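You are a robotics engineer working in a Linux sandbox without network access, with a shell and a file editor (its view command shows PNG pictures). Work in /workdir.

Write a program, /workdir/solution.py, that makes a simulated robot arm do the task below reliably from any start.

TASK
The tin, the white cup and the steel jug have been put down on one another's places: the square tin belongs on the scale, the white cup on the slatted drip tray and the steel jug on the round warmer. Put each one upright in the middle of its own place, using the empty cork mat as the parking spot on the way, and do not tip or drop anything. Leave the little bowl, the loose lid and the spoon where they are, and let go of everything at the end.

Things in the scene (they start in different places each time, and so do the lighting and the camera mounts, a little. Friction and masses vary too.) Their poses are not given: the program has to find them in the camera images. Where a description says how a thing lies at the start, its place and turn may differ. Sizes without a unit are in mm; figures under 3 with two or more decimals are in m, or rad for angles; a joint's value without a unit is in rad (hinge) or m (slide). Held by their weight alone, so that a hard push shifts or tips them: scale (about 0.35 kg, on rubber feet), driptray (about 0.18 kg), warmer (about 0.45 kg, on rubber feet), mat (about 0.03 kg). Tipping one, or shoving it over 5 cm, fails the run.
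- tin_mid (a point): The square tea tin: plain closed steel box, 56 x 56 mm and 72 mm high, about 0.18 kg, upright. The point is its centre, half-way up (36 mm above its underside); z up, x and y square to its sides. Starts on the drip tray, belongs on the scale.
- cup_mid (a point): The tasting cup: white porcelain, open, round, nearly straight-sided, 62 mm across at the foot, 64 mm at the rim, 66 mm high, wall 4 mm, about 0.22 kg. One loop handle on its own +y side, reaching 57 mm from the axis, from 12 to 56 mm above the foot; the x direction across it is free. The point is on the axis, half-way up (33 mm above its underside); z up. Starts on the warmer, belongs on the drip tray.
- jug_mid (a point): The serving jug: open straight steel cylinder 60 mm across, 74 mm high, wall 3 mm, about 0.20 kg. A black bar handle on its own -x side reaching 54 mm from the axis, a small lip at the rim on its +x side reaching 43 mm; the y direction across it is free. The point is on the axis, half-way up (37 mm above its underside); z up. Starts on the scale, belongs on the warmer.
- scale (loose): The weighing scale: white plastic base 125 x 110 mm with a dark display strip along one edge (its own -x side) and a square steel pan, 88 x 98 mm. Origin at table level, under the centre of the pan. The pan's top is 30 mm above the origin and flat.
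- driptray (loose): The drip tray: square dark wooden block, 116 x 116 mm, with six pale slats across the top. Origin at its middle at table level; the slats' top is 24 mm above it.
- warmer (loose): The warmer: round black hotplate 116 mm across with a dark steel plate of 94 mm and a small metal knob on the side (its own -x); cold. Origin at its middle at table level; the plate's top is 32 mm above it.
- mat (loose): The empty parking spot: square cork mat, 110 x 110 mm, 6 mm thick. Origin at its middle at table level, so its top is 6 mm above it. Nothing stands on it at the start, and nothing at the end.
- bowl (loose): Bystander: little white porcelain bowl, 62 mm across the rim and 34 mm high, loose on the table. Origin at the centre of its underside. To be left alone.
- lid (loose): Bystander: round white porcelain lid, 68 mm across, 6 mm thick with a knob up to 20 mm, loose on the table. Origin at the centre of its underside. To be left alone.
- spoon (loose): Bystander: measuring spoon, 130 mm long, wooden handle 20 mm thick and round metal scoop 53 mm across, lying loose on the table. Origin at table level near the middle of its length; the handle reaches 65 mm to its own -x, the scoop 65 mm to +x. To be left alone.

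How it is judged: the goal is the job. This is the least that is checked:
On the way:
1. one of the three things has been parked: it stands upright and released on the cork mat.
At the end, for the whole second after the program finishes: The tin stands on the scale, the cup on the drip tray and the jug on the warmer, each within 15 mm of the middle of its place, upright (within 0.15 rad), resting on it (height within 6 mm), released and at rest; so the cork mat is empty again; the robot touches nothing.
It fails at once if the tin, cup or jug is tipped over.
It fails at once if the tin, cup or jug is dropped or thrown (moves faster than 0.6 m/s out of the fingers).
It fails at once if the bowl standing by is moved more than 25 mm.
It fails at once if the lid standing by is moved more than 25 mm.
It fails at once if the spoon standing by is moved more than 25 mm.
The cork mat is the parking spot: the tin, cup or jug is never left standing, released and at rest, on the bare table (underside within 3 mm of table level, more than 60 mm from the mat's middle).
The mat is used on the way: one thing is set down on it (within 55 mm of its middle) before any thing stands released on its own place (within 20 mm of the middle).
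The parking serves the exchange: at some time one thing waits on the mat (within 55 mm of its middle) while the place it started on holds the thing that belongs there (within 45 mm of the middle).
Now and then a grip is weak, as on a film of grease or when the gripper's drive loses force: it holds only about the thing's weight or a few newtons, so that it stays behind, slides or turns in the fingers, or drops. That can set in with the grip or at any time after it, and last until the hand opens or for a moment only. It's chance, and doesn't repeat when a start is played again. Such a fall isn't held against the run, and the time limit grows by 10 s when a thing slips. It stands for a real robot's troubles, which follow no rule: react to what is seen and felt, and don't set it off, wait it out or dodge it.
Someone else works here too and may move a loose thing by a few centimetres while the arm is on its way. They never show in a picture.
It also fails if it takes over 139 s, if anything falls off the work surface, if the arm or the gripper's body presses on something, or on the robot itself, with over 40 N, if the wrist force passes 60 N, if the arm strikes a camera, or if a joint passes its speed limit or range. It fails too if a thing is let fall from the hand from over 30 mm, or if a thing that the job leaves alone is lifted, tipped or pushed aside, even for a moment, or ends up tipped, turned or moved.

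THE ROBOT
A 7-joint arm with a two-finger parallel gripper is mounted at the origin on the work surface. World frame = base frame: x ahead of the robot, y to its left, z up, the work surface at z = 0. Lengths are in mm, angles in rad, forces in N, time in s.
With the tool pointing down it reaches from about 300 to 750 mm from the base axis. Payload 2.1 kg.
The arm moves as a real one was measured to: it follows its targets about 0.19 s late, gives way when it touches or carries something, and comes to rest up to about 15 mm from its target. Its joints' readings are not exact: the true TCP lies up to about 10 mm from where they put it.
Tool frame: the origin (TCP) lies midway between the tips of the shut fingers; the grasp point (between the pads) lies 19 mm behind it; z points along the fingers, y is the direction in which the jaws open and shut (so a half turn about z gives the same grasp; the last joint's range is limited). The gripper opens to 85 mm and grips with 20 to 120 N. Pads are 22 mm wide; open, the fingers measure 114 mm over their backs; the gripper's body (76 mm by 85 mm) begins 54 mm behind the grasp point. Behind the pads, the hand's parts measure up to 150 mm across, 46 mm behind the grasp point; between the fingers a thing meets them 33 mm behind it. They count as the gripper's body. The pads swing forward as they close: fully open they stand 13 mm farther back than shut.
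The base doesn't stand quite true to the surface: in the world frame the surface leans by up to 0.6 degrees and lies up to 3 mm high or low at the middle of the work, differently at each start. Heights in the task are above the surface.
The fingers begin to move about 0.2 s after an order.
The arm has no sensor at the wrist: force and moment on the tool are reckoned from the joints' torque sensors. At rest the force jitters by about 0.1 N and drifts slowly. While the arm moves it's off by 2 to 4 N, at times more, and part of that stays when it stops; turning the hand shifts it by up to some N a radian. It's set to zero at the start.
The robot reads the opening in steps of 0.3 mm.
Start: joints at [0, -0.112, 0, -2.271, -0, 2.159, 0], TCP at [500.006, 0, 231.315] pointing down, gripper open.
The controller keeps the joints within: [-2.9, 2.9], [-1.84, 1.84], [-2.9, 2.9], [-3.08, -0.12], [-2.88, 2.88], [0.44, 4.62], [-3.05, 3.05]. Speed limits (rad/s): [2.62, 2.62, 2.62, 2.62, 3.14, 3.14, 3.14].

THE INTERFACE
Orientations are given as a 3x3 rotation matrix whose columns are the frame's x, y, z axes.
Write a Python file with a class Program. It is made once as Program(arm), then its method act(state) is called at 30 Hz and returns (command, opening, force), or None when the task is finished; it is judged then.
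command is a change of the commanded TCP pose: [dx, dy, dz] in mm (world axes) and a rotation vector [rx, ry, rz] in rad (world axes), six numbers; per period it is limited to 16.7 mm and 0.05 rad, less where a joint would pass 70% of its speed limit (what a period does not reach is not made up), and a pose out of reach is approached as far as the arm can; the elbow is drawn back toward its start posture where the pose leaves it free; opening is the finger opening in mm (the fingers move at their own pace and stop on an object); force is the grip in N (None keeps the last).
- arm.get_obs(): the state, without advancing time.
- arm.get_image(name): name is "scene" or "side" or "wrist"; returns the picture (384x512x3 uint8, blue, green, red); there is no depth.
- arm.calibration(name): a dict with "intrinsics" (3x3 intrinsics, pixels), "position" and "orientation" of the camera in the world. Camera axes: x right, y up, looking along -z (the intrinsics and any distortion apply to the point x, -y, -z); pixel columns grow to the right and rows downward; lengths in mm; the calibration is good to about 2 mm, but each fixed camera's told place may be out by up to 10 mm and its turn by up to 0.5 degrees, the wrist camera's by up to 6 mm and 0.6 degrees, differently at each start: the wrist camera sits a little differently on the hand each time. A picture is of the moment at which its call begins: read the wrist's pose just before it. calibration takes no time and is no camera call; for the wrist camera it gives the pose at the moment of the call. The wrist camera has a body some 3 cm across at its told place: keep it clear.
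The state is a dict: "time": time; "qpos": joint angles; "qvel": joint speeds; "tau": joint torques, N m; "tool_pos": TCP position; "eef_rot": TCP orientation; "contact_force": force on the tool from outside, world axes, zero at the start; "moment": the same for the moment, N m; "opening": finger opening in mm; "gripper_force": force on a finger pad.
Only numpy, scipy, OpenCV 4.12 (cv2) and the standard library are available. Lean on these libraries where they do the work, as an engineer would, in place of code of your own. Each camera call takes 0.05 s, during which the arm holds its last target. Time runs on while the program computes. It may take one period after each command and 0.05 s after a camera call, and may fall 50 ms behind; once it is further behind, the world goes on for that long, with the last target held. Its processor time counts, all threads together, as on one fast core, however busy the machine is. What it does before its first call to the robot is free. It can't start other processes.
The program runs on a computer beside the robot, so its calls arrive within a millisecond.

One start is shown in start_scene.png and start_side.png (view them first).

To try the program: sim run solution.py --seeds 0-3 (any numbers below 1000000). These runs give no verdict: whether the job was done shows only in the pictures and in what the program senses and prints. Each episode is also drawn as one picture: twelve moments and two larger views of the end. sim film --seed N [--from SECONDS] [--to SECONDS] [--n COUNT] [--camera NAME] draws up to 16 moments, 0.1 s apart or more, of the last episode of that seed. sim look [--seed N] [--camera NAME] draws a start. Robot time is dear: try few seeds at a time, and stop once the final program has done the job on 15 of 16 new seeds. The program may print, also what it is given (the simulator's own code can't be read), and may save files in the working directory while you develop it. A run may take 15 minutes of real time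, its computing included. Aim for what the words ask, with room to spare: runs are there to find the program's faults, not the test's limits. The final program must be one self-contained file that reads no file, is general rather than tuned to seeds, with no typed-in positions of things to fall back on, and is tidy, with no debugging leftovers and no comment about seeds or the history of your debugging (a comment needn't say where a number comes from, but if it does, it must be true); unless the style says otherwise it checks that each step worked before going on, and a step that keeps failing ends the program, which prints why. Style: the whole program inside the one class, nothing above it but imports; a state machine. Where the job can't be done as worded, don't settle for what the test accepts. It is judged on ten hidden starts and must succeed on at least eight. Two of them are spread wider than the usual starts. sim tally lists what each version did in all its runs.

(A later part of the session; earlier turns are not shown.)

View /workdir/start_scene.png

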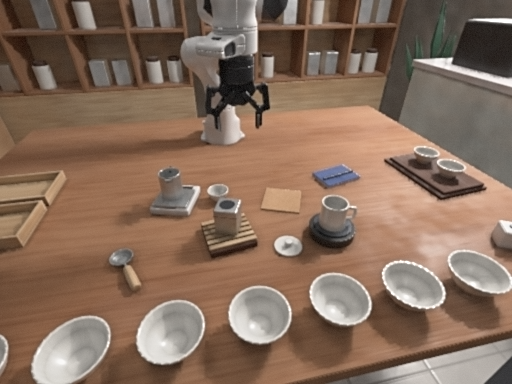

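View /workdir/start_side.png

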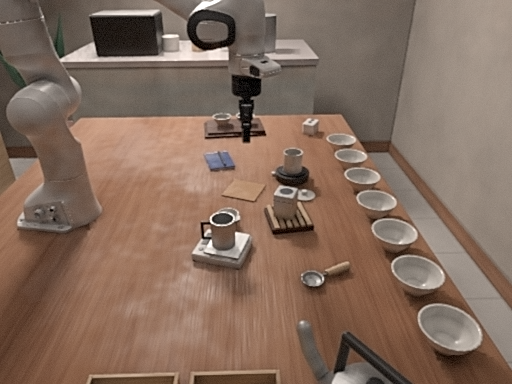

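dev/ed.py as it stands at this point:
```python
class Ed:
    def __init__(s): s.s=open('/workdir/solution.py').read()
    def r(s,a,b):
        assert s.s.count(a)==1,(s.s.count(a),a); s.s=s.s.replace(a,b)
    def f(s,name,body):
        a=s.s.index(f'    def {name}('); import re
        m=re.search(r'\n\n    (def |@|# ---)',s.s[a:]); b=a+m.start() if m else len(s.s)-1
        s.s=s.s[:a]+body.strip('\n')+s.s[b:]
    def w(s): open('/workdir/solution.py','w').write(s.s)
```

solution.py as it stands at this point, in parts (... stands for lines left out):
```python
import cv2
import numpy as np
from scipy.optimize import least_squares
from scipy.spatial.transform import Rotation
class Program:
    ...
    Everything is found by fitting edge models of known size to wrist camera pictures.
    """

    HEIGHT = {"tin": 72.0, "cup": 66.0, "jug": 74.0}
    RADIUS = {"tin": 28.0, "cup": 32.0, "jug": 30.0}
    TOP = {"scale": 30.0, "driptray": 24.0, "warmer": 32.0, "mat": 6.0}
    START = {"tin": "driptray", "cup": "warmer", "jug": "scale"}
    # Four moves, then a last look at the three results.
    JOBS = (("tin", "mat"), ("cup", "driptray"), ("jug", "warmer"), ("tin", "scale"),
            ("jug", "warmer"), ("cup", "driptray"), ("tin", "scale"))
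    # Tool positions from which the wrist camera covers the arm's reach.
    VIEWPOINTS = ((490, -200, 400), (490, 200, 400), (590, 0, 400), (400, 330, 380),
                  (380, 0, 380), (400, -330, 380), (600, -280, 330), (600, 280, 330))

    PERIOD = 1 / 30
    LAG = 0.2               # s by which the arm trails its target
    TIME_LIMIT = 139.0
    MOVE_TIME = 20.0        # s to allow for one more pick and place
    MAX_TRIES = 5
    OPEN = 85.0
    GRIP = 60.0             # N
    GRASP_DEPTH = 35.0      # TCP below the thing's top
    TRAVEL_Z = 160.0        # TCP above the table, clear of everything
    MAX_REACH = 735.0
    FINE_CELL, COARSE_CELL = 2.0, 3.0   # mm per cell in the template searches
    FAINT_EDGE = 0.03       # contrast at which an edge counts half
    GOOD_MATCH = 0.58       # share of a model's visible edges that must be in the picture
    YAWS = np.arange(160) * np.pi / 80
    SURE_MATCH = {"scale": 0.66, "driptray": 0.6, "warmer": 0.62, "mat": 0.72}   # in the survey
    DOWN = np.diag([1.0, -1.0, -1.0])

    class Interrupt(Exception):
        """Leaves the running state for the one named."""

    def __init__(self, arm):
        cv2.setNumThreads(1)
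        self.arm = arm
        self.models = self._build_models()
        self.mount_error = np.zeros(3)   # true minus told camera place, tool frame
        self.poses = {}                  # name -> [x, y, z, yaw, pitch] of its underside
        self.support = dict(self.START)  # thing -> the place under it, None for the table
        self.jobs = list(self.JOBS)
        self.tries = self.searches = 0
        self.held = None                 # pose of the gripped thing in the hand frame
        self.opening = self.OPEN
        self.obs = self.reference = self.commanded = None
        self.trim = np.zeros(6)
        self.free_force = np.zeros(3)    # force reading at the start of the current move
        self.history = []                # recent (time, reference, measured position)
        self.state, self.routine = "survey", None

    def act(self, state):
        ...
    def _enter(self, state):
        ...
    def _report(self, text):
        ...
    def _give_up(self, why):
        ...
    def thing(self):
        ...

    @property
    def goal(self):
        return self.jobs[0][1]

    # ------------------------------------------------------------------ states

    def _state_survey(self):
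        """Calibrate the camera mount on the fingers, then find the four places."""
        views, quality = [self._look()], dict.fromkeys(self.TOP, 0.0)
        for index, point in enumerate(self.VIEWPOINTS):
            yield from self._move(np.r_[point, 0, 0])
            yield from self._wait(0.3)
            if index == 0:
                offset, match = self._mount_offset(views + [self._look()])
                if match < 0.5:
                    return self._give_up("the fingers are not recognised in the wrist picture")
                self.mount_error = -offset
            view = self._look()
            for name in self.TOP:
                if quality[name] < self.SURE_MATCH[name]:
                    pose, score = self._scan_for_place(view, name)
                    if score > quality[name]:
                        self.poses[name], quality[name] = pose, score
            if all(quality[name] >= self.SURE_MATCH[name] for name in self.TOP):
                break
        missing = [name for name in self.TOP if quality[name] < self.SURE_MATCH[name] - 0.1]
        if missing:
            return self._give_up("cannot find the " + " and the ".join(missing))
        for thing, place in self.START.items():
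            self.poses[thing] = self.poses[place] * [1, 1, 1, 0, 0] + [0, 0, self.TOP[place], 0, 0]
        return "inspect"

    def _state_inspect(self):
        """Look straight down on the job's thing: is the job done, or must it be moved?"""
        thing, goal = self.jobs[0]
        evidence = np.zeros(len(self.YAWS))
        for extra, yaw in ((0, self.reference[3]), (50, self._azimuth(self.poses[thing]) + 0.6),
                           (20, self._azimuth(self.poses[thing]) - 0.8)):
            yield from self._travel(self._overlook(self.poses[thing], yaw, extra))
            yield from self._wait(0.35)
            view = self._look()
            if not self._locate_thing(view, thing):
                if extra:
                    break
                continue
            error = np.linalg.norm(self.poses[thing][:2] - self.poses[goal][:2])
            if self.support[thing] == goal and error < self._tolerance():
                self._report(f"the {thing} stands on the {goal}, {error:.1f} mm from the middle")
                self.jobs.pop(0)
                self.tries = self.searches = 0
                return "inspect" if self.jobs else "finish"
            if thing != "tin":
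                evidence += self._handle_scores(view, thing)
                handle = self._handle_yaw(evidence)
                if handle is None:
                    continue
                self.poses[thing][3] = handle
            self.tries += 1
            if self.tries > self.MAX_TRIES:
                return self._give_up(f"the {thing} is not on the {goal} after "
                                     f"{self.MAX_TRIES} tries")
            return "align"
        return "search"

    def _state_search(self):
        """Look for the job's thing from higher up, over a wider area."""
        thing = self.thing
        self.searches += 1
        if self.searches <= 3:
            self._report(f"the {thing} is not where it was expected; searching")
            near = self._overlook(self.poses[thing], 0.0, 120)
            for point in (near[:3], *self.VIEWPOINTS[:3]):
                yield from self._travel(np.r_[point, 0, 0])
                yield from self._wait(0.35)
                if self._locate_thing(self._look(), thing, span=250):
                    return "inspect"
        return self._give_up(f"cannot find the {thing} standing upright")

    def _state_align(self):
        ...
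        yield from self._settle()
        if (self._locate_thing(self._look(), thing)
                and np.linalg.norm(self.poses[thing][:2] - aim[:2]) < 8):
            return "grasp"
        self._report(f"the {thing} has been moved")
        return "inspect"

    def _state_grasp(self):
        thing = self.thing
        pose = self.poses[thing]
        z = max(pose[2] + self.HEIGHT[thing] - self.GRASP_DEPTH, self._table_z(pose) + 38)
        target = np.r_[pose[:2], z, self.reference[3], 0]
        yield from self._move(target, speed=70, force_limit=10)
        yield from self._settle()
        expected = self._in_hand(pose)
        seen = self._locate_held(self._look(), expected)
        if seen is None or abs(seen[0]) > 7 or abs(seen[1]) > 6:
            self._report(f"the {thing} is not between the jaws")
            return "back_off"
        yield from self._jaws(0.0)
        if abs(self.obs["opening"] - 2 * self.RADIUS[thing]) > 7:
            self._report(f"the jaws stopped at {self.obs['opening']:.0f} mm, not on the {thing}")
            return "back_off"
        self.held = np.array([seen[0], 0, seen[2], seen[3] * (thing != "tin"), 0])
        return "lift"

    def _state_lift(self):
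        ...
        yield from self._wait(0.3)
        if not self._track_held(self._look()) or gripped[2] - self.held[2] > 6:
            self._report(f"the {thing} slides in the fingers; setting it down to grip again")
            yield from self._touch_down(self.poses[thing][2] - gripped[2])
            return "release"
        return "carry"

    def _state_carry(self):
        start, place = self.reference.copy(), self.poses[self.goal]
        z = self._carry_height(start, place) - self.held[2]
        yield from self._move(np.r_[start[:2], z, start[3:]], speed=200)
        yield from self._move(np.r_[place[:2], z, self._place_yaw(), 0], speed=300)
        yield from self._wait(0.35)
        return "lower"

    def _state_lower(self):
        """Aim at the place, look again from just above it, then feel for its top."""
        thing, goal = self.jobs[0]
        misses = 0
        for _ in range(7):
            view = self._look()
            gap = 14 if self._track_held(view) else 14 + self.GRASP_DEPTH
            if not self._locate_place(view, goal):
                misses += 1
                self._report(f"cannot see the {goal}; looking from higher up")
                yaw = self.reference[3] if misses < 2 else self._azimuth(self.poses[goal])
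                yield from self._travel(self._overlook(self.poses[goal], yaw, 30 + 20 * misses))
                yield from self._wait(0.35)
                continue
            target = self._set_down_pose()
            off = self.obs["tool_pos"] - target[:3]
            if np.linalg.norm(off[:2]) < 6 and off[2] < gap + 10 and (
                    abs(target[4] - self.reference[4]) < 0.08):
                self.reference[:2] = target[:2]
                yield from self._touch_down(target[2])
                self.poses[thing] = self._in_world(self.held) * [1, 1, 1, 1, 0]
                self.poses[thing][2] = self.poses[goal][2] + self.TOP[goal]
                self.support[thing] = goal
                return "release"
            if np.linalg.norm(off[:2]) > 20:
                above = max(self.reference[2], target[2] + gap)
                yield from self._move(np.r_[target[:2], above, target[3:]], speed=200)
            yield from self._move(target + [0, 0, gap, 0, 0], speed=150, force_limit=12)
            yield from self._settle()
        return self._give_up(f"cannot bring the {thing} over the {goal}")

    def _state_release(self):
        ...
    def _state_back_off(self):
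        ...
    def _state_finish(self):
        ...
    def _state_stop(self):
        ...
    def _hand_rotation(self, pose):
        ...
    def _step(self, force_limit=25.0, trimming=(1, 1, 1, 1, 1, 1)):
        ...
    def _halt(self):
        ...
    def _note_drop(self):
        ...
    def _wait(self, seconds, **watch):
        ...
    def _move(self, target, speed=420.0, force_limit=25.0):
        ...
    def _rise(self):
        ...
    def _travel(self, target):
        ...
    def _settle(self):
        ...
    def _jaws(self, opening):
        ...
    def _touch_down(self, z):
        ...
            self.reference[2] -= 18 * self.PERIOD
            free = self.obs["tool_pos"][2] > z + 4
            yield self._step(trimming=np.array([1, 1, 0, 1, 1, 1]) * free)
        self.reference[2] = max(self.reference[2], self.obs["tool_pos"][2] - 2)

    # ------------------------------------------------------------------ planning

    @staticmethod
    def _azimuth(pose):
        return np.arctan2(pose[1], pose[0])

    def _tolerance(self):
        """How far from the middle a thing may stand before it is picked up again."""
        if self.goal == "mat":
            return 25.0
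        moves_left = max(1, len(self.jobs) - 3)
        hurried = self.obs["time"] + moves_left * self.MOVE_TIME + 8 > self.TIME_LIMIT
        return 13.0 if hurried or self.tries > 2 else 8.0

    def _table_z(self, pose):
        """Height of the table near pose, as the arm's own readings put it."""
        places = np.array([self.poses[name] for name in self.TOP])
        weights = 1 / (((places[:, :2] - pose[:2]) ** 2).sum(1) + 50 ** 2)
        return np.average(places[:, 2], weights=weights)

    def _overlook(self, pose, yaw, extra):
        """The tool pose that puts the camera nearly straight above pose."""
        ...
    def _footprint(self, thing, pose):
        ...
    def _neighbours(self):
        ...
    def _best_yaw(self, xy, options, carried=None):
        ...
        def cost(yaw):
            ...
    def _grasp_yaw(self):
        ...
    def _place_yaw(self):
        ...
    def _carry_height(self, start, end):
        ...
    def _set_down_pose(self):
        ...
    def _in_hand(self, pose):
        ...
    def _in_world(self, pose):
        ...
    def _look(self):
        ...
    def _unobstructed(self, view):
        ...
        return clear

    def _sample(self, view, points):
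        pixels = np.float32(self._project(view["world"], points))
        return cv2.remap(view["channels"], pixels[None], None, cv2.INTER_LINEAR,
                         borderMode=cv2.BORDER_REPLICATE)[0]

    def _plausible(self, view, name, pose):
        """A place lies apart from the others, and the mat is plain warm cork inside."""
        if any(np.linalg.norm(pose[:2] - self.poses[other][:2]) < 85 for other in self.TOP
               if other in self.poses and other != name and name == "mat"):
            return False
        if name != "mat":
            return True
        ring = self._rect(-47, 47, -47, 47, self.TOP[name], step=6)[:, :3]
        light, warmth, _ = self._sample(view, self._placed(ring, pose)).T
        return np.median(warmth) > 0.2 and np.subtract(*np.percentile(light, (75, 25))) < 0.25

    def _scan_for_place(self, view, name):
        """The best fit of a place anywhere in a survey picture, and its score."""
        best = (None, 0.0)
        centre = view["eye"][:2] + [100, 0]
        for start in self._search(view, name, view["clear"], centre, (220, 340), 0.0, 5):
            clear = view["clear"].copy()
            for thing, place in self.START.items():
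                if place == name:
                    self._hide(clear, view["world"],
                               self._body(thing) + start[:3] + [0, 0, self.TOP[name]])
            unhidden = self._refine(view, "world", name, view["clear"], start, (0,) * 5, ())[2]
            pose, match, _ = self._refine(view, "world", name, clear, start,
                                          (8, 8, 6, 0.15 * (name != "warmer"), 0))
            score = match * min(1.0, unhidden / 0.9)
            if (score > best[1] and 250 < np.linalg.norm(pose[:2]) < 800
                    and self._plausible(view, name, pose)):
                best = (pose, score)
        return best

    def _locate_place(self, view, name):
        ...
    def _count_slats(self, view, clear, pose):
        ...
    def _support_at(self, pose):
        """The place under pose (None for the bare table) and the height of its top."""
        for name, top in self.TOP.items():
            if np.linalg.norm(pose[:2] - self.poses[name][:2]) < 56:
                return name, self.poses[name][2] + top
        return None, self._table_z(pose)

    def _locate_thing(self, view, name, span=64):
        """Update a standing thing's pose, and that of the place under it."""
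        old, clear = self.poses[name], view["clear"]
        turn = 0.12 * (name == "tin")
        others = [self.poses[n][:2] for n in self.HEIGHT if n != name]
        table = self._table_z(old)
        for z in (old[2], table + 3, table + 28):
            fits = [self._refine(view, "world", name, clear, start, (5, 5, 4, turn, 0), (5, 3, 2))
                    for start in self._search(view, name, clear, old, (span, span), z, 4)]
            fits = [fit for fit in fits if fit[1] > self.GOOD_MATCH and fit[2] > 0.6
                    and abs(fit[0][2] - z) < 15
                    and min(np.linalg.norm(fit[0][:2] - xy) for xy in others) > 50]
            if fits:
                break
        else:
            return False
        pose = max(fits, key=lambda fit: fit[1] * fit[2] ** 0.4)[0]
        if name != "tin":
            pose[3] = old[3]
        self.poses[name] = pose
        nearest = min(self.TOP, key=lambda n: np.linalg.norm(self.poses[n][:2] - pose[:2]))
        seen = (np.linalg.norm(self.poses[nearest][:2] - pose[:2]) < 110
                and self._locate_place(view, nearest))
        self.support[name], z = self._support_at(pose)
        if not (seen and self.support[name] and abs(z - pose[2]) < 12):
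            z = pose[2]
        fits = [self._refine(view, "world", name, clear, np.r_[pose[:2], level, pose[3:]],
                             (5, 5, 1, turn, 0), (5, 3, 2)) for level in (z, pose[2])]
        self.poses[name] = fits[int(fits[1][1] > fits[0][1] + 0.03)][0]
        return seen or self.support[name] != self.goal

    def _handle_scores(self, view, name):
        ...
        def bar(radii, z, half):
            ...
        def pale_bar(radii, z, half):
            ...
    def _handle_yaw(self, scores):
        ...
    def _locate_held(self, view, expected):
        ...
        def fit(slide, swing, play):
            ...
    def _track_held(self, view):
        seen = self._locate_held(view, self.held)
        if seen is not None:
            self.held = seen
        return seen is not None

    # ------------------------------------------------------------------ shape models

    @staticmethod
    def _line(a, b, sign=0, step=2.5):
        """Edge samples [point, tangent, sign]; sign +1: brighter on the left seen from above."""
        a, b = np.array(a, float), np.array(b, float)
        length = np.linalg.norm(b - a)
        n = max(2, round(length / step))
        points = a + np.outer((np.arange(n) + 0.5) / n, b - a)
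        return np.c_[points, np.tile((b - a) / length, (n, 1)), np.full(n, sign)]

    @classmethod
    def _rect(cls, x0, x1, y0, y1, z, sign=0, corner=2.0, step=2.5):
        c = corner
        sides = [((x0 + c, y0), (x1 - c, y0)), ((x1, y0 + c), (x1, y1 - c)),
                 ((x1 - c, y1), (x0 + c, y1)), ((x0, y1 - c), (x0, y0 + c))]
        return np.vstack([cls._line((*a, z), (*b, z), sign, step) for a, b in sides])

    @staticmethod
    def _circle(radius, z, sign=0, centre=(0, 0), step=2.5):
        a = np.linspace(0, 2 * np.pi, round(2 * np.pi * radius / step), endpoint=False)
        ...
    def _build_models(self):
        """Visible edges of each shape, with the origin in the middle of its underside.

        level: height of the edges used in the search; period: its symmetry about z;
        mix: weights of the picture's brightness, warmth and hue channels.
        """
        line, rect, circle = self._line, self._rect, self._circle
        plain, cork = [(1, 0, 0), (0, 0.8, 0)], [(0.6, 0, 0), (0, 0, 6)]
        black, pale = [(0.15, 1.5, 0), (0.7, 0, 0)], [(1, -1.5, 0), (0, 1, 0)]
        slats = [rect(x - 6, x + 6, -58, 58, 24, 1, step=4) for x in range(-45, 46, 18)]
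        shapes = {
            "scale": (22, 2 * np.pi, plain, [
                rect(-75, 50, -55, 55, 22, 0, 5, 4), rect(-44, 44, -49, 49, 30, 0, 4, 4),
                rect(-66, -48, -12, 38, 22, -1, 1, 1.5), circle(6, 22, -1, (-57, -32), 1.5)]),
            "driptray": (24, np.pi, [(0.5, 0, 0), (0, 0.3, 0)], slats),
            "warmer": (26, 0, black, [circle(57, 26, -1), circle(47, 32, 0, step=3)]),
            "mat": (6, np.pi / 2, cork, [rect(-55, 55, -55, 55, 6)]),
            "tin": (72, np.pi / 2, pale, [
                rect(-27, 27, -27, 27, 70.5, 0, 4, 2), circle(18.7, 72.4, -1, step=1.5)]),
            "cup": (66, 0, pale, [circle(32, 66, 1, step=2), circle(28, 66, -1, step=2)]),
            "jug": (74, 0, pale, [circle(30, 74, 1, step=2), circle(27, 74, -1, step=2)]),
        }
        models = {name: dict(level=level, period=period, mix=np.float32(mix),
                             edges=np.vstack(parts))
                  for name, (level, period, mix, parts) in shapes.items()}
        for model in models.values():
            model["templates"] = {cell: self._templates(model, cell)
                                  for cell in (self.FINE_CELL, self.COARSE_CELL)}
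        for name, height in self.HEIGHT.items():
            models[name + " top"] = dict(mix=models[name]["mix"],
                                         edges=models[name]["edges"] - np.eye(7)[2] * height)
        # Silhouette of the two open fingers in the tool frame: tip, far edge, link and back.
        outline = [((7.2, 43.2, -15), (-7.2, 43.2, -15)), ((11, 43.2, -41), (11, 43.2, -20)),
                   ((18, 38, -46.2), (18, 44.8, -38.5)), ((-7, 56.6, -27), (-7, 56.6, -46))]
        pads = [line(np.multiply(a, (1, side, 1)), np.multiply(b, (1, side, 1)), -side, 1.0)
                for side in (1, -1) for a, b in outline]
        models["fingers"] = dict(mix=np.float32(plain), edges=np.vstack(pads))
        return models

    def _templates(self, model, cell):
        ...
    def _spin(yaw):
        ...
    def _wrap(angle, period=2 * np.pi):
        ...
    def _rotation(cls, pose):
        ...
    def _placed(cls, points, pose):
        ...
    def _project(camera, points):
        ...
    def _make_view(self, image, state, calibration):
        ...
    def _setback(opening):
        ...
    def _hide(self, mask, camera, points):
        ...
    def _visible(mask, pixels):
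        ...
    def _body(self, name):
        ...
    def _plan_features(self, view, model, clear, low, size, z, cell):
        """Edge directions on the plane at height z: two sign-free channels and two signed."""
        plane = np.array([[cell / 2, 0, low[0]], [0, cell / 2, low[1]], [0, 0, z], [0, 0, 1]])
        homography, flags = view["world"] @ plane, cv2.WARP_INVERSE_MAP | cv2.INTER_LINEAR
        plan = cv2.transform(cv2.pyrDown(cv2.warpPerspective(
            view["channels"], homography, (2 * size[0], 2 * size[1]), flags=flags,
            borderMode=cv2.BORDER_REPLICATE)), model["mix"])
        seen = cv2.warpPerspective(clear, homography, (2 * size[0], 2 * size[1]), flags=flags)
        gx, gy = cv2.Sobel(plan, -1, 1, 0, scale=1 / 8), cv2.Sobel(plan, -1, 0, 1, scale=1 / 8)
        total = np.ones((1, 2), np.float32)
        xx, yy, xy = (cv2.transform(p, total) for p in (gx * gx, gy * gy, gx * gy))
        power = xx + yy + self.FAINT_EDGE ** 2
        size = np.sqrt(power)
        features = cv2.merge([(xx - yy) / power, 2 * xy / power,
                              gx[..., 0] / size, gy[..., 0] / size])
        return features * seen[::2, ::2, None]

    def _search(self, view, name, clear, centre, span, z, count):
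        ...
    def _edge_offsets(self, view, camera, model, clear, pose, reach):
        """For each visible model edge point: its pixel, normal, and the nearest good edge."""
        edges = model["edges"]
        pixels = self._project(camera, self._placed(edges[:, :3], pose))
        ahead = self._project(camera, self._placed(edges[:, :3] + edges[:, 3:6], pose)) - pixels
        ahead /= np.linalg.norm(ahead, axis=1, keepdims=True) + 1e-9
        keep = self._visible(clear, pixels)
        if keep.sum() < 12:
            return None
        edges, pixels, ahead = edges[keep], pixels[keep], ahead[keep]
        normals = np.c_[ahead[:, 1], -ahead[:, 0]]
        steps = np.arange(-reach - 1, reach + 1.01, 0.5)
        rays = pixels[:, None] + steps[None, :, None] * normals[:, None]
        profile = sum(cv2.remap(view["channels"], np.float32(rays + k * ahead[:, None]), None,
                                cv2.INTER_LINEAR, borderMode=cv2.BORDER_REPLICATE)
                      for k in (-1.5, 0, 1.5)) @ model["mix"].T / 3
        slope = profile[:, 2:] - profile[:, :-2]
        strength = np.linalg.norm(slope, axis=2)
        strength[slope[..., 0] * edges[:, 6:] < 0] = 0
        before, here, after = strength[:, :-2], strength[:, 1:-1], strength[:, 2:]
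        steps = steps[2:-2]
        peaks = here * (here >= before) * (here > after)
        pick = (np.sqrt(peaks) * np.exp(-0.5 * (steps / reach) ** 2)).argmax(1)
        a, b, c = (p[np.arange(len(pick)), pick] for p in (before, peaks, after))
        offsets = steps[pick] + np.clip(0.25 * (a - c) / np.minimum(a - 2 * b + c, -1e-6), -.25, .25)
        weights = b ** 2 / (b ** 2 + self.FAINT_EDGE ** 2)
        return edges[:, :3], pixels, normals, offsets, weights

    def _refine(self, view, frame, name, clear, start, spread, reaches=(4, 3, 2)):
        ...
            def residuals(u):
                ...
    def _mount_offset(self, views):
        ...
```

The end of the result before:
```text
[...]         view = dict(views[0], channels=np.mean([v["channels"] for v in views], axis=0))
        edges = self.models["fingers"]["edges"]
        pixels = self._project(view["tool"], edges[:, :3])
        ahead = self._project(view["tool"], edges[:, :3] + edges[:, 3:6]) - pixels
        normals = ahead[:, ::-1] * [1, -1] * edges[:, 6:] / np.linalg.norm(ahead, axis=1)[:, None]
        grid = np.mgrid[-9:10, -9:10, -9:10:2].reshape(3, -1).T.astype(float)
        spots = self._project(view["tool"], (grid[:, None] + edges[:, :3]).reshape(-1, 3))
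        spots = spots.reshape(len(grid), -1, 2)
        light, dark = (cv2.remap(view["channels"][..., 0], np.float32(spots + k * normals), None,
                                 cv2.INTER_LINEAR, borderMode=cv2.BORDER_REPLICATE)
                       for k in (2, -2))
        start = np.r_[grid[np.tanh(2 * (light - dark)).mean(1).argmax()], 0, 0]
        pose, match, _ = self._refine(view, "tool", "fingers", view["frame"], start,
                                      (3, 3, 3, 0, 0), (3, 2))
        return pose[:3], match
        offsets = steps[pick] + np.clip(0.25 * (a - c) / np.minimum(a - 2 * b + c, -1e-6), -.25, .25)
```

```bash
cd /workdir; cat > dev/e9.py <<'E'
from ed import Ed
e=Ed()
e.f("_state_survey",'''
    def _state_survey(self):
        """Calibrate the camera mount on the fingers, then find the four places."""
        first_view = self._look()
        yield from self._move(np.r_[self.VIEWPOINTS[0], 0, 0])
        offset, match = self._mount_offset([first_view, self._look()])
        if match < 0.5:
            return self._give_up("the fingers are not recognised in the wrist picture")
        self.mount_error = -offset
        best = dict.fromkeys(self.TOP, (None, 0.0))
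        for point in self.VIEWPOINTS:
            yield from self._move(np.r_[point, 0, 0])
            yield from self._wait(0.3)
            view = self._look()
            for name in self.TOP:
                if name not in self.poses:
                    best[name] = max(best[name], self._scan_for_place(view, name),
                                     key=lambda fit: fit[1])
                    if best[name][1] >= self.SURE_MATCH[name]:
                        self.poses[name] = best[name][0]
            if len(self.poses) == len(self.TOP):
                break
        for name, (pose, score) in best.items():
            if score < self.SURE_MATCH[name] - 0.1:
                return self._give_up(f"cannot find the {name}")
            self.poses[name] = pose
        for thing, place in self.START.items():
            self.poses[thing] = np.r_[self.poses[place][:3] + [0, 0, self.TOP[place]], 0, 0]
        return "inspect"
''')
e.r('''    # Four moves, then a last look at the three results.
    JOBS = (("tin", "mat"), ("cup", "driptray"), ("jug", "warmer"), ("tin", "scale"),
            ("jug", "warmer"), ("cup", "driptray"), ("tin", "scale"))
''','''    MOVES = (("tin", "mat"), ("cup", "driptray"), ("jug", "warmer"), ("tin", "scale"))
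    # A last look at each result, in case something has been shifted meanwhile.
    RECHECKS = (("jug", "warmer"), ("cup", "driptray"), ("tin", "scale"))
''')
e.r("list(self.JOBS)","list(self.MOVES + self.RECHECKS)")
e.r("len(self.jobs) - 3)","len(self.jobs) - len(self.RECHECKS))")
e.r('''                return "inspect" if self.jobs else "finish"
''','''                late = (len(self.jobs) <= len(self.RECHECKS)
                        and self.obs["time"] > self.TIME_LIMIT - 10)
                return "inspect" if self.jobs and not late else "finish"
''')
e.r('''    YAWS = np.arange(160) * np.pi / 80
    SURE_MATCH = {"scale": 0.66, "driptray": 0.6, "warmer": 0.62, "mat": 0.72}   # in the survey
''','''    SURE_MATCH = {"scale": 0.66, "driptray": 0.6, "warmer": 0.62, "mat": 0.72}   # in the survey
    YAWS = np.arange(160) * np.pi / 80   # directions in which a handle is looked for
''')
e.r('''                if self._locate_thing(self._look(), thing, span=250):
''','''                if self._locate_thing(self._look(), thing, anywhere=True):
''')
e.r('''    def _locate_thing(self, view, name, span=64):
        """Update a standing thing's pose, and that of the place under it."""
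        old, clear = self.poses[name], view["clear"]
''','''    def _locate_thing(self, view, name, anywhere=False):
        """Update a standing thing's pose, and that of the place under it."""
        old, clear = self.poses[name], view["clear"]
        area = self._whole_view(view) if anywhere else (old, (64, 64))
''')
e.r("clear, old, (span, span), z, 4)","clear, *area, z, 4)")
e.r('''        centre = view["eye"][:2] + [100, 0]
        for start in self._search(view, name, view["clear"], centre, (220, 340), 0.0, 5):
''','''        for start in self._search(view, name, view["clear"], *self._whole_view(view), 0.0, 5):
''')
e.r("and self._plausible(view, name, pose)):",'and (name != "mat" or self._is_cork(view, pose))):')
e.f("_plausible",'''
    @staticmethod
    def _whole_view(view):
        """Centre and half size of the table area seen from a viewpoint."""
        return view["eye"][:2] + [100, 0], (220, 340)

    def _is_cork(self, view, pose):
        """Tells the mat from other squares: it is plain and warm, and no known place is there."""
        if any(np.linalg.norm(pose[:2] - other[:2]) < 85 for other in self.poses.values()):
            return False
        ring = self._rect(-47, 47, -47, 47, self.TOP["mat"], step=6)[:, :3]
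        light, warmth, _ = self._sample(view, self._placed(ring, pose)).T
        return np.median(warmth) > 0.2 and np.subtract(*np.percentile(light, (75, 25))) < 0.25
''')
e.r('''        mix: weights of the picture's brightness, warmth and hue channels.
''','''        mix: two blends of the picture's brightness, warmth and hue in which its edges
        show, the first of which gives an edge its sign.
''')
e.r('''        offsets = steps[pick] + np.clip(0.25 * (a - c) / np.minimum(a - 2 * b + c, -1e-6), -.25, .25)
''','''        vertex = (a - c) / np.minimum(a - 2 * b + c, -1e-6)
        offsets = steps[pick] + 0.25 * np.clip(vertex, -1, 1)
''')
e.r('''        size = np.sqrt(power)
        features = cv2.merge([(xx - yy) / power, 2 * xy / power,
                              gx[..., 0] / size, gy[..., 0] / size])''','''        norm = np.sqrt(power)
        features = cv2.merge([(xx - yy) / power, 2 * xy / power,
                              gx[..., 0] / norm, gy[..., 0] / norm])''')
e.r('''    def _state_grasp(self):
''','''    def _state_grasp(self):
        """Go down around the thing, see that it is between the jaws, and shut them."""
''')
e.r('''    def _state_carry(self):
''','''    def _state_carry(self):
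        """Rise as far as the way requires and cross to above the goal."""
''')
e.r('''            gap = 14 if self._track_held(view) else 14 + self.GRASP_DEPTH
''','''            # A thing that cannot be made out in the hand may hang from the very fingertips.
            gap = 14 if self._track_held(view) else 14 + self.GRASP_DEPTH
''')
e.r('''        self.obs = self.reference = self.commanded = None
        self.trim = np.zeros(6)
''','''        self.obs = None
        self.reference = None            # wanted tool pose, [x, y, z, yaw, pitch]
        self.commanded = None            # position and rotation sent to the arm so far
        self.trim = np.zeros(6)          # added to the reference to make the arm reach it
''')
e.w()
E
python3 dev/e9.py; awk 'length>100' solution.py; sim run solution.py --seeds 100-107 | grep -v "drawn"
```

```text
seed 100: ran (87.43 s, 5.64 s of it while the program computed)
  peaks (forces smoothed over 0.04 s; joint_speed as a share of its limit): {'wrist_N': 10.37, 'joint_speed': 0.41}
  printed:
     21.6 s: the tin stands on the mat, 1.8 mm from the middle
     40.0 s: the cup stands on the driptray, 0.2 mm from the middle
     60.1 s: the jug stands on the warmer, 2.7 mm from the middle
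     77.0 s: the tin stands on the scale, 5.6 mm from the middle
     81.1 s: the jug stands on the warmer, 2.6 mm from the middle
     83.1 s: the cup stands on the driptray, 0.3 mm from the middle
     85.4 s: the tin stands on the scale, 5.7 mm from the middle
     86.1 s: done
seed 101: ran (86.03 s, 5.85 s of it while the program computed)
  peaks (forces smoothed over 0.04 s; joint_speed as a share of its limit): {'wrist_N': 9.71, 'joint_speed': 0.42}
  printed:
     22.1 s: the tin stands on the mat, 2.4 mm from the middle
     39.1 s: the cup stands on the driptray, 1.5 mm from the middle
     58.8 s: the jug stands on the warmer, 0.6 mm from the middle
     77.5 s: the tin stands on the scale, 0.8 mm from the middle
     80.6 s: the jug stands on the warmer, 0.8 mm from the middle
     82.4 s: the cup stands on the driptray, 1.5 mm from the middle
     84.0 s: the tin stands on the scale, 0.7 mm from the middle
     84.7 s: done
seed 102: ran (82.61 s, 5.56 s of it while the program computed)
  peaks (forces smoothed over 0.04 s; joint_speed as a share of its limit): {'wrist_N': 10.33, 'joint_speed': 0.48}; upsets: ['mat was moved 26 mm at 12.7 s']
  printed:
     14.0 s: the mat has been moved
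     20.4 s: the tin stands on the mat, 1.9 mm from the middle
     39.5 s: the cup stands on the driptray, 1.4 mm from the middle
     54.7 s: the jug stands on the warmer, 2.1 mm from the middle
     75.1 s: the tin stands on the scale, 0.6 mm from the middle
     76.9 s: the jug stands on the warmer, 2.0 mm from the middle
     78.8 s: the cup stands on the driptray, 1.4 mm from the middle
     80.6 s: the tin stands on the scale, 0.6 mm from the middle
     81.3 s: done
seed 103: ran (82.65 s, 5.3 s of it while the program computed)
  peaks (forces smoothed over 0.04 s; joint_speed as a share of its limit): {'wrist_N': 9.81, 'joint_speed': 0.52}; upsets: ['mat was moved 18 mm at 13.8 s']
  printed:
     15.0 s: the mat has been moved
     21.4 s: the tin stands on the mat, 2.3 mm from the middle
     39.0 s: the cup stands on the driptray, 0.9 mm from the middle
     57.0 s: the jug stands on the warmer, 1.5 mm from the middle
     75.2 s: the tin stands on the scale, 1.7 mm from the middle
     77.6 s: the jug stands on the warmer, 1.4 mm from the middle
     79.1 s: the cup stands on the driptray, 0.7 mm from the middle
     80.6 s: the tin stands on the scale, 2.3 mm from the middle
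     81.3 s: done
seed 104: ran (90.57 s, 5.78 s of it while the program computed)
  peaks (forces smoothed over 0.04 s; joint_speed as a share of its limit): {'wrist_N': 9.44, 'joint_speed': 0.54}
  printed:
     12.0 s: the tin slides in the fingers; setting it down to grip again
     33.2 s: the tin stands on the mat, 1.6 mm from the middle
     50.4 s: the cup stands on the driptray, 1.1 mm from the middle
     66.4 s: the jug stands on the warmer, 2.7 mm from the middle
     83.3 s: the tin stands on the scale, 3.6 mm from the middle
     85.2 s: the jug stands on the warmer, 2.5 mm from the middle
     86.8 s: the cup stands on the driptray, 1.0 mm from the middle
     88.5 s: the tin stands on the scale, 3.6 mm from the middle
     89.3 s: done
seed 105: ran (82.31 s, 5.76 s of it while the program computed)
  peaks (forces smoothed over 0.04 s; joint_speed as a share of its limit): {'wrist_N': 9.1, 'joint_speed': 0.51}; upsets: ['mat was moved 29 mm at 14.1 s']
  printed:
     15.3 s: the mat has been moved
     21.7 s: the tin stands on the mat, 2.3 mm from the middle
     40.6 s: the cup stands on the driptray, 1.5 mm from the middle
     56.6 s: the jug stands on the warmer, 1.5 mm from the middle
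     73.3 s: the tin stands on the scale, 0.9 mm from the middle
     75.2 s: the jug stands on the warmer, 1.5 mm from the middle
     77.5 s: the cup stands on the driptray, 1.5 mm from the middle
     80.3 s: the tin stands on the scale, 0.8 mm from the middle
     81.0 s: done
seed 106: ran (79.43 s, 5.64 s of it while the program computed)
  peaks (forces smoothed over 0.04 s; joint_speed as a share of its limit): {'wrist_N': 11.18, 'joint_speed': 0.56}
  printed:
     22.9 s: the tin stands on the mat, 2.0 mm from the middle
     39.0 s: the cup stands on the driptray, 1.1 mm from the middle
     56.1 s: the jug stands on the warmer, 2.6 mm from the middle
     72.0 s: the tin stands on the scale, 2.4 mm from the middle
     74.0 s: the jug stands on the warmer, 2.6 mm from the middle
     75.5 s: the cup stands on the driptray, 1.6 mm from the middle
     77.4 s: the tin stands on the scale, 2.3 mm from the middle
     78.1 s: done
seed 107: ran (86.09 s, 5.61 s of it while the program computed)
  peaks (forces smoothed over 0.04 s; joint_speed as a share of its limit): {'wrist_N': 10.47, 'joint_speed': 0.41}
  printed:
     25.3 s: the tin stands on the mat, 3.8 mm from the middle
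     40.8 s: the cup stands on the driptray, 1.0 mm from the middle
     61.1 s: the jug stands on the warmer, 2.8 mm from the middle
     76.9 s: the tin stands on the scale, 5.4 mm from the middle
     79.6 s: the jug stands on the warmer, 3.1 mm from the middle
     81.0 s: the cup stands on the driptray, 1.1 mm from the middle
     84.1 s: the tin stands on the scale, 5.4 mm from the middle
     84.8 s: done
8 run
```

```bash
cd /workdir; sim film --seed 104 --from 10.6 --to 15.1 --n 12 --camera wrist; sim run solution.py --seeds 108-115
```

```text
picture: /workdir/pics/part_2_104.png
seed 108: ran (87.58 s, 5.17 s of it while the program computed)
  peaks (forces smoothed over 0.04 s; joint_speed as a share of its limit): {'wrist_N': 9.61, 'joint_speed': 0.54}; upsets: ['mat was moved 27 mm at 14.6 s']
  printed:
     16.2 s: the mat has been moved
     22.5 s: the tin stands on the mat, 2.9 mm from the middle
     39.9 s: the cup stands on the driptray, 2.3 mm from the middle
     57.6 s: the jug stands on the warmer, 4.0 mm from the middle
     78.9 s: the tin stands on the scale, 1.2 mm from the middle
     81.8 s: the jug stands on the warmer, 3.9 mm from the middle
     83.5 s: the cup stands on the driptray, 2.5 mm from the middle
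     85.6 s: the tin stands on the scale, 2.4 mm from the middle
     86.3 s: done
seed 109: ran (91.51 s, 5.33 s of it while the program computed)
  peaks (forces smoothed over 0.04 s; joint_speed as a share of its limit): {'wrist_N': 8.58, 'joint_speed': 0.38}
  printed:
     25.2 s: the tin stands on the mat, 1.7 mm from the middle
     46.7 s: the cup stands on the driptray, 0.8 mm from the middle
     65.6 s: the jug stands on the warmer, 0.9 mm from the middle
     80.8 s: the tin stands on the scale, 6.3 mm from the middle
     83.6 s: the jug stands on the warmer, 0.9 mm from the middle
     87.2 s: the cup stands on the driptray, 0.9 mm from the middle
     89.5 s: the tin stands on the scale, 5.4 mm from the middle
     90.2 s: done
seed 110: ran (80.78 s, 5.29 s of it while the program computed)
  peaks (forces smoothed over 0.04 s; joint_speed as a share of its limit): {'wrist_N': 9.28, 'joint_speed': 0.57}
  printed:
     21.2 s: the tin stands on the mat, 3.1 mm from the middle
     39.8 s: the cup stands on the driptray, 1.2 mm from the middle
     54.8 s: the jug stands on the warmer, 2.2 mm from the middle
     73.6 s: the tin stands on the scale, 3.3 mm from the middle
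     75.4 s: the jug stands on the warmer, 2.3 mm from the middle
     77.0 s: the cup stands on the driptray, 1.3 mm from the middle
     78.8 s: the tin stands on the scale, 3.1 mm from the middle
     79.5 s: done
seed 111: ran (85.57 s, 6.08 s of it while the program computed)
  peaks (forces smoothed over 0.04 s; joint_speed as a share of its limit): {'wrist_N': 9.44, 'joint_speed': 0.47}
  printed:
     24.9 s: the tin stands on the mat, 2.8 mm from the middle
     43.0 s: the cup stands on the driptray, 2.2 mm from the middle
     58.3 s: the jug stands on the warmer, 2.9 mm from the middle
     78.0 s: the tin stands on the scale, 2.0 mm from the middle
     80.0 s: the jug stands on the warmer, 2.9 mm from the middle
     82.1 s: the cup stands on the driptray, 2.2 mm from the middle
     83.5 s: the tin stands on the scale, 2.0 mm from the middle
     84.3 s: done
seed 112: ran (83.84 s, 5.53 s of it while the program computed)
  peaks (forces smoothed over 0.04 s; joint_speed as a share of its limit): {'wrist_N': 11.82, 'joint_speed': 0.41}
  printed:
     19.6 s: the tin stands on the mat, 3.6 mm from the middle
     40.9 s: the cup stands on the driptray, 2.2 mm from the middle
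     56.2 s: the jug stands on the warmer, 2.8 mm from the middle
     75.8 s: the tin stands on the scale, 3.3 mm from the middle
     77.9 s: the jug stands on the warmer, 3.0 mm from the middle
     80.3 s: the cup stands on the driptray, 2.3 mm from the middle
     81.8 s: the tin stands on the scale, 3.3 mm from the middle
     82.5 s: done
seed 113: ran (82.24 s, 5.29 s of it while the program computed)
  peaks (forces smoothed over 0.04 s; joint_speed as a share of its limit): {'wrist_N': 8.84, 'joint_speed': 0.57}
  printed:
     22.2 s: the tin stands on the mat, 2.9 mm from the middle
     37.8 s: the cup stands on the driptray, 1.0 mm from the middle
     56.4 s: the jug stands on the warmer, 3.0 mm from the middle
     72.9 s: the tin stands on the scale, 4.0 mm from the middle
     75.9 s: the jug stands on the warmer, 2.4 mm from the middle
     77.4 s: the cup stands on the driptray, 0.6 mm from the middle
     80.2 s: the tin stands on the scale, 3.7 mm from the middle
     80.9 s: done
seed 114: ran (85.62 s, 5.27 s of it while the program computed)
  peaks (forces smoothed over 0.04 s; joint_speed as a share of its limit): {'wrist_N': 9.56, 'joint_speed': 0.5}
  printed:
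     24.9 s: the tin stands on the mat, 0.9 mm from the middle
     42.5 s: the cup stands on the driptray, 2.4 mm from the middle
     59.5 s: the jug stands on the warmer, 2.0 mm from the middle
     77.0 s: the tin stands on the scale, 3.3 mm from the middle
     79.4 s: the jug stands on the warmer, 2.2 mm from the middle
     82.1 s: the cup stands on the driptray, 2.4 mm from the middle
     83.6 s: the tin stands on the scale, 3.4 mm from the middle
     84.3 s: done
seed 115: ran (89.03 s, 5.32 s of it while the program computed)
  peaks (forces smoothed over 0.04 s; joint_speed as a share of its limit): {'wrist_N': 8.18, 'joint_speed': 0.34}
  printed:
     23.2 s: the tin stands on the mat, 1.3 mm from the middle
     41.4 s: the cup stands on the driptray, 2.2 mm from the middle
     62.1 s: the jug stands on the warmer, 1.0 mm from the middle
     79.7 s: the tin stands on the scale, 2.6 mm from the middle
     83.2 s: the jug stands on the warmer, 1.1 mm from the middle
     84.6 s: the cup stands on the driptray, 2.2 mm from the middle
     87.0 s: the tin stands on the scale, 2.6 mm from the middle
     87.7 s: done
seed 108 drawn, picture: /workdir/pics/film_42_108.png
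seed 109 drawn, picture: /workdir/pics/film_42_109.png
seed 110 drawn, picture: /workdir/pics/film_42_110.png
seed 111 drawn, picture: /workdir/pics/film_42_111.png
seed 112 drawn, picture: /workdir/pics/film_42_112.png
seed 113 drawn, picture: /workdir/pics/film_42_113.png
seed 114 drawn, picture: /workdir/pics/film_42_114.png
seed 115 drawn, picture: /workdir/pics/film_42_115.png
8 run
```

```bash
cd /workdir; sim tally; python3 - <<'E'
import cv2,glob,numpy as np
W=[]
for s in range(100,116):
    im=cv2.imread(glob.glob(f'pics/film_*_{s}.png')[0])[675+130:675+400,600+150:600+500].copy()
    im=cv2.resize(im,None,fx=1.4,fy=1.4,interpolation=cv2.INTER_CUBIC);cv2.putText(im,str(s),(5,20),0,.7,(0,255,255),2);W.append(im)
cv2.imwrite('m.png',np.vstack([np.hstack(W[i:i+4]) for i in range(0,16,4)]))
E
grep -n -i "seed\|debug\|open(" solution.py
```

View /workdir/m.png

View /workdir/pics/part_2_104.png

```text
version 1, dev/probe.py: 1 runs, on seeds 0; peak wrist force 0 N, highest fall 0 mm, largest shift of a thing to be left alone 0 mm
version 2, dev/collect.py: 4 runs, on seeds 0-3; peak wrist force 2 N, highest fall 0 mm, largest shift of a thing to be left alone 0 mm
version 3, dev/logged.py: 2 runs, on seeds 0-1; peak wrist force 10 N, highest fall 0 mm, largest shift of a thing to be left alone 0 mm
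version 4, dev/logged.py: 6 runs, on seeds 1-6; peak wrist force 10 N, highest fall 0 mm, largest shift of a thing to be left alone 0 mm
version 5, dev/logged.py: 8 runs, on seeds 7-14; peak wrist force 13 N, highest fall 0 mm, largest shift of a thing to be left alone 0 mm
version 6, dev/inja.py: 1 runs, on seeds 11; peak wrist force 10 N, highest fall 0 mm, largest shift of a thing to be left alone 0 mm
version 7, dev/injb.py: 1 runs, on seeds 12; peak wrist force 11 N, highest fall 7 mm, largest shift of a thing to be left alone 0 mm
version 8, dev/injc.py: 1 runs, on seeds 7; peak wrist force 9 N, highest fall 32 mm, largest shift of a thing to be left alone 0 mm
version 9, dev/injb.py: 1 runs, on seeds 12; peak wrist force 10 N, highest fall 38 mm, largest shift of a thing to be left alone 0 mm
version 10, dev/inja.py: 1 runs, on seeds 11; peak wrist force 10 N, highest fall 23 mm, largest shift of a thing to be left alone 0 mm
version 11, solution.py as it stands: 16 runs, on seeds 100-115; peak wrist force 12 N, highest fall 0 mm, largest shift of a thing to be left alone 0 mm
```

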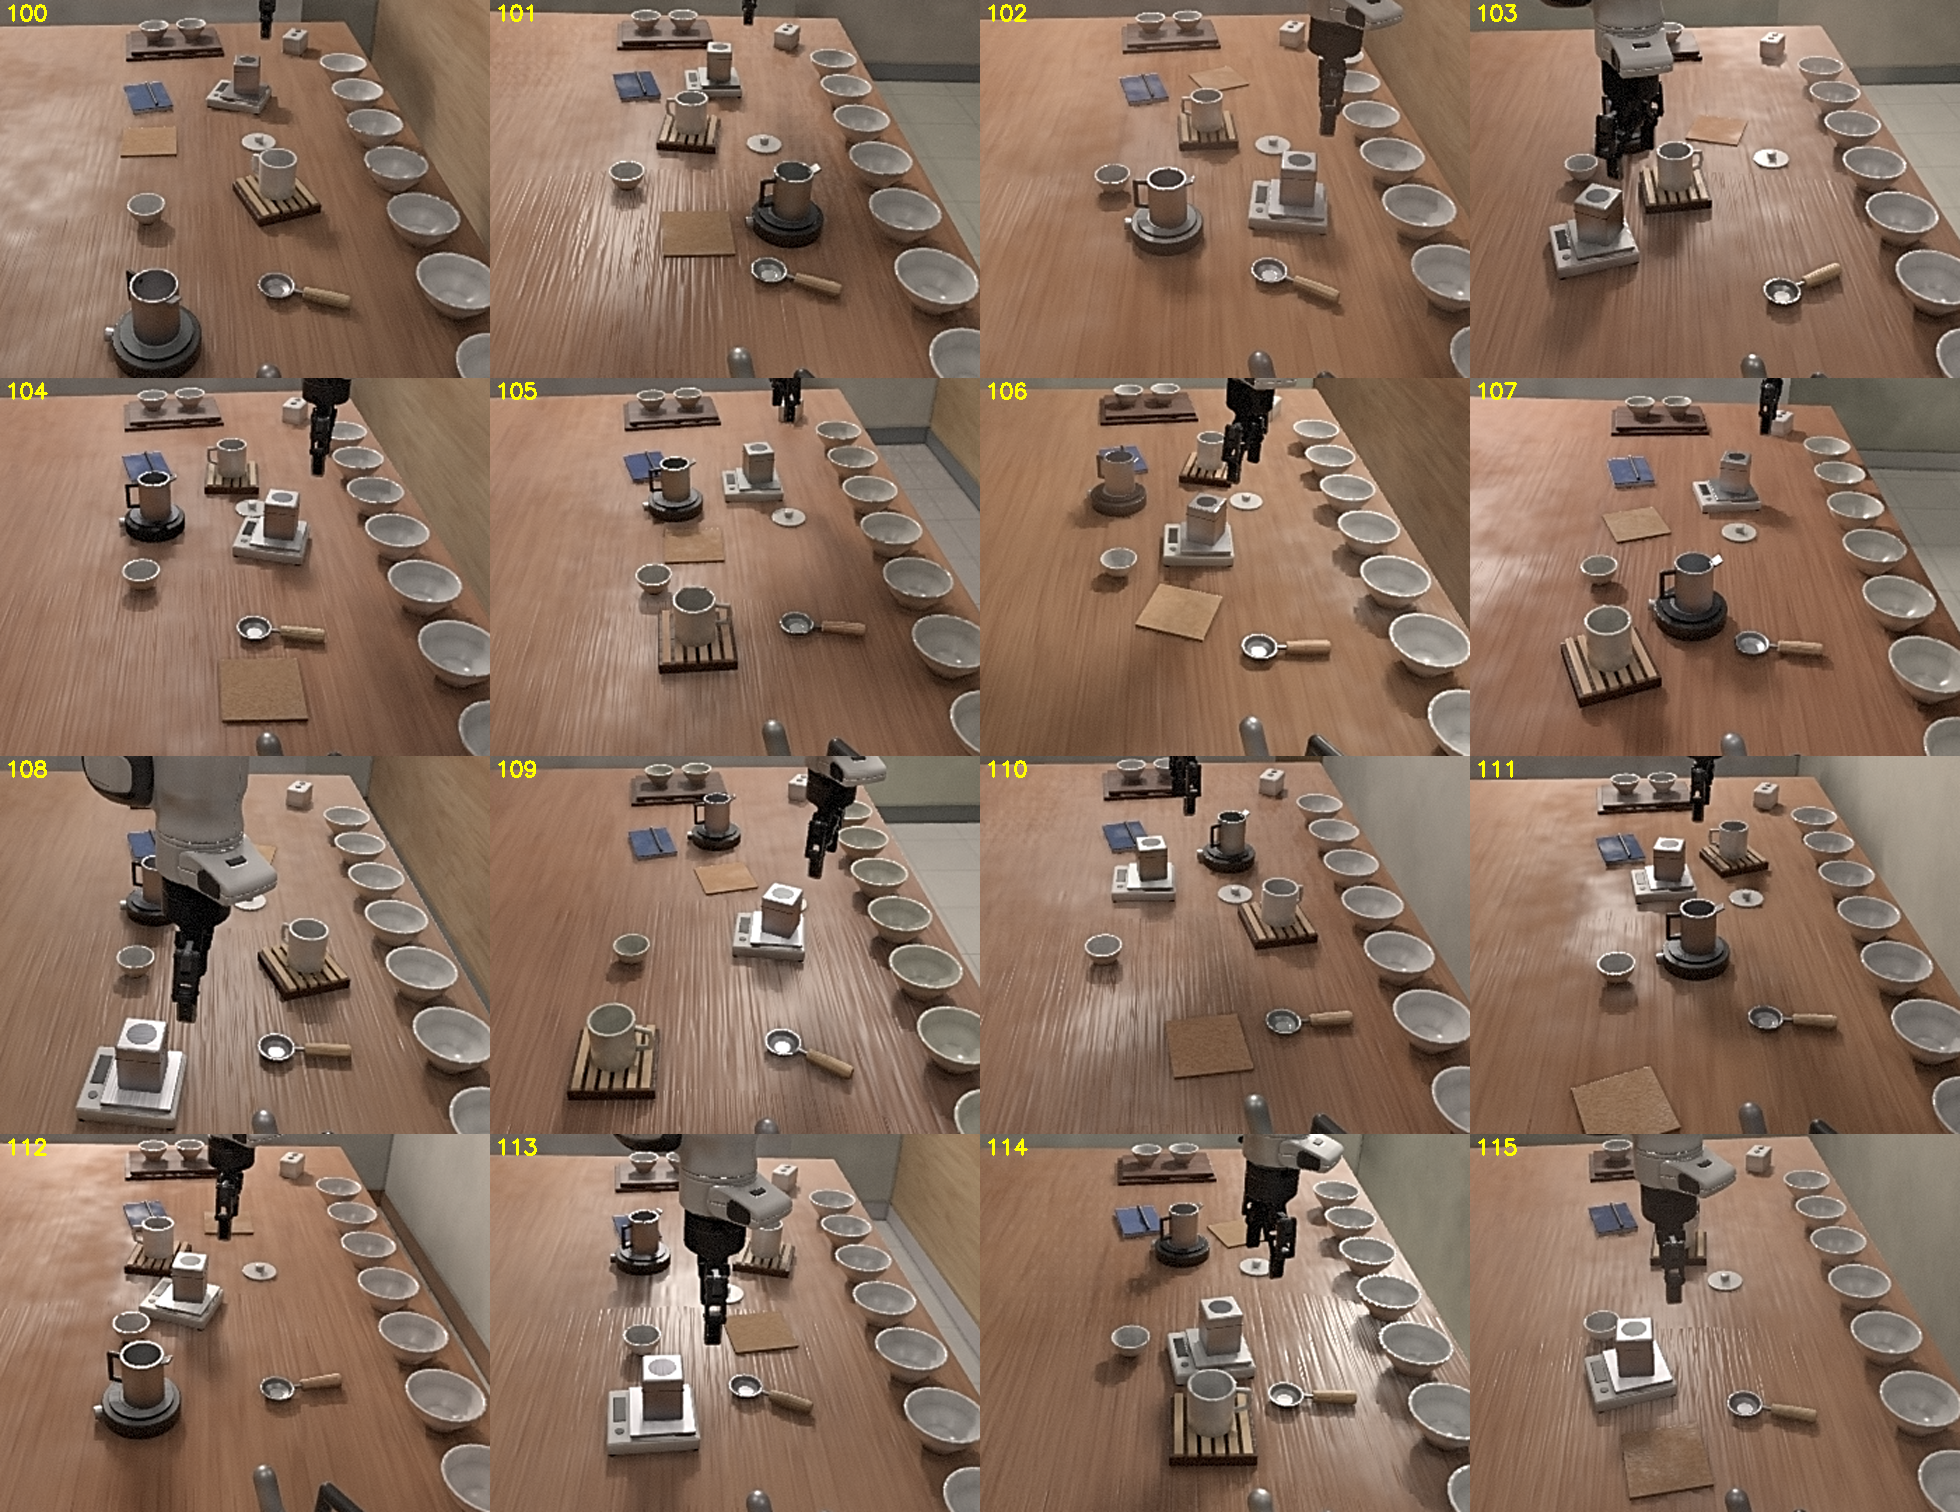

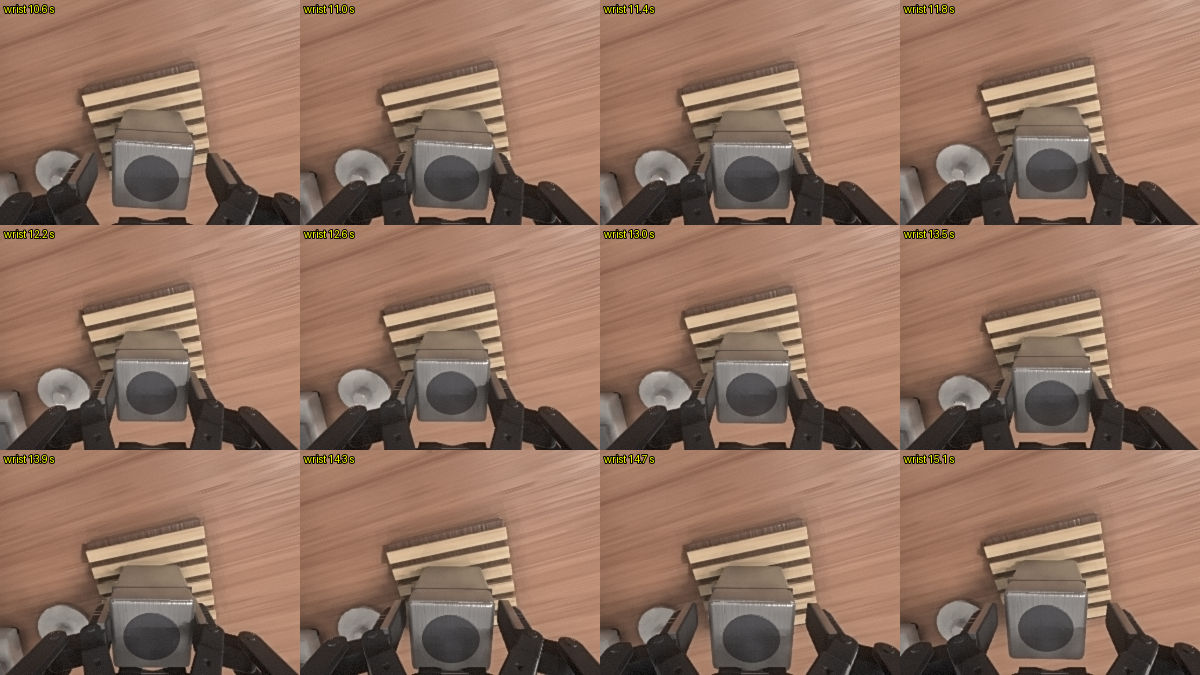

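```bash
cd /workdir; rm -rf m.png m2.png data __pycache__; ls; wc -l solution.py
```

```text
dev
pics
solution.py
start_scene.png
start_side.png
970 solution.py
```

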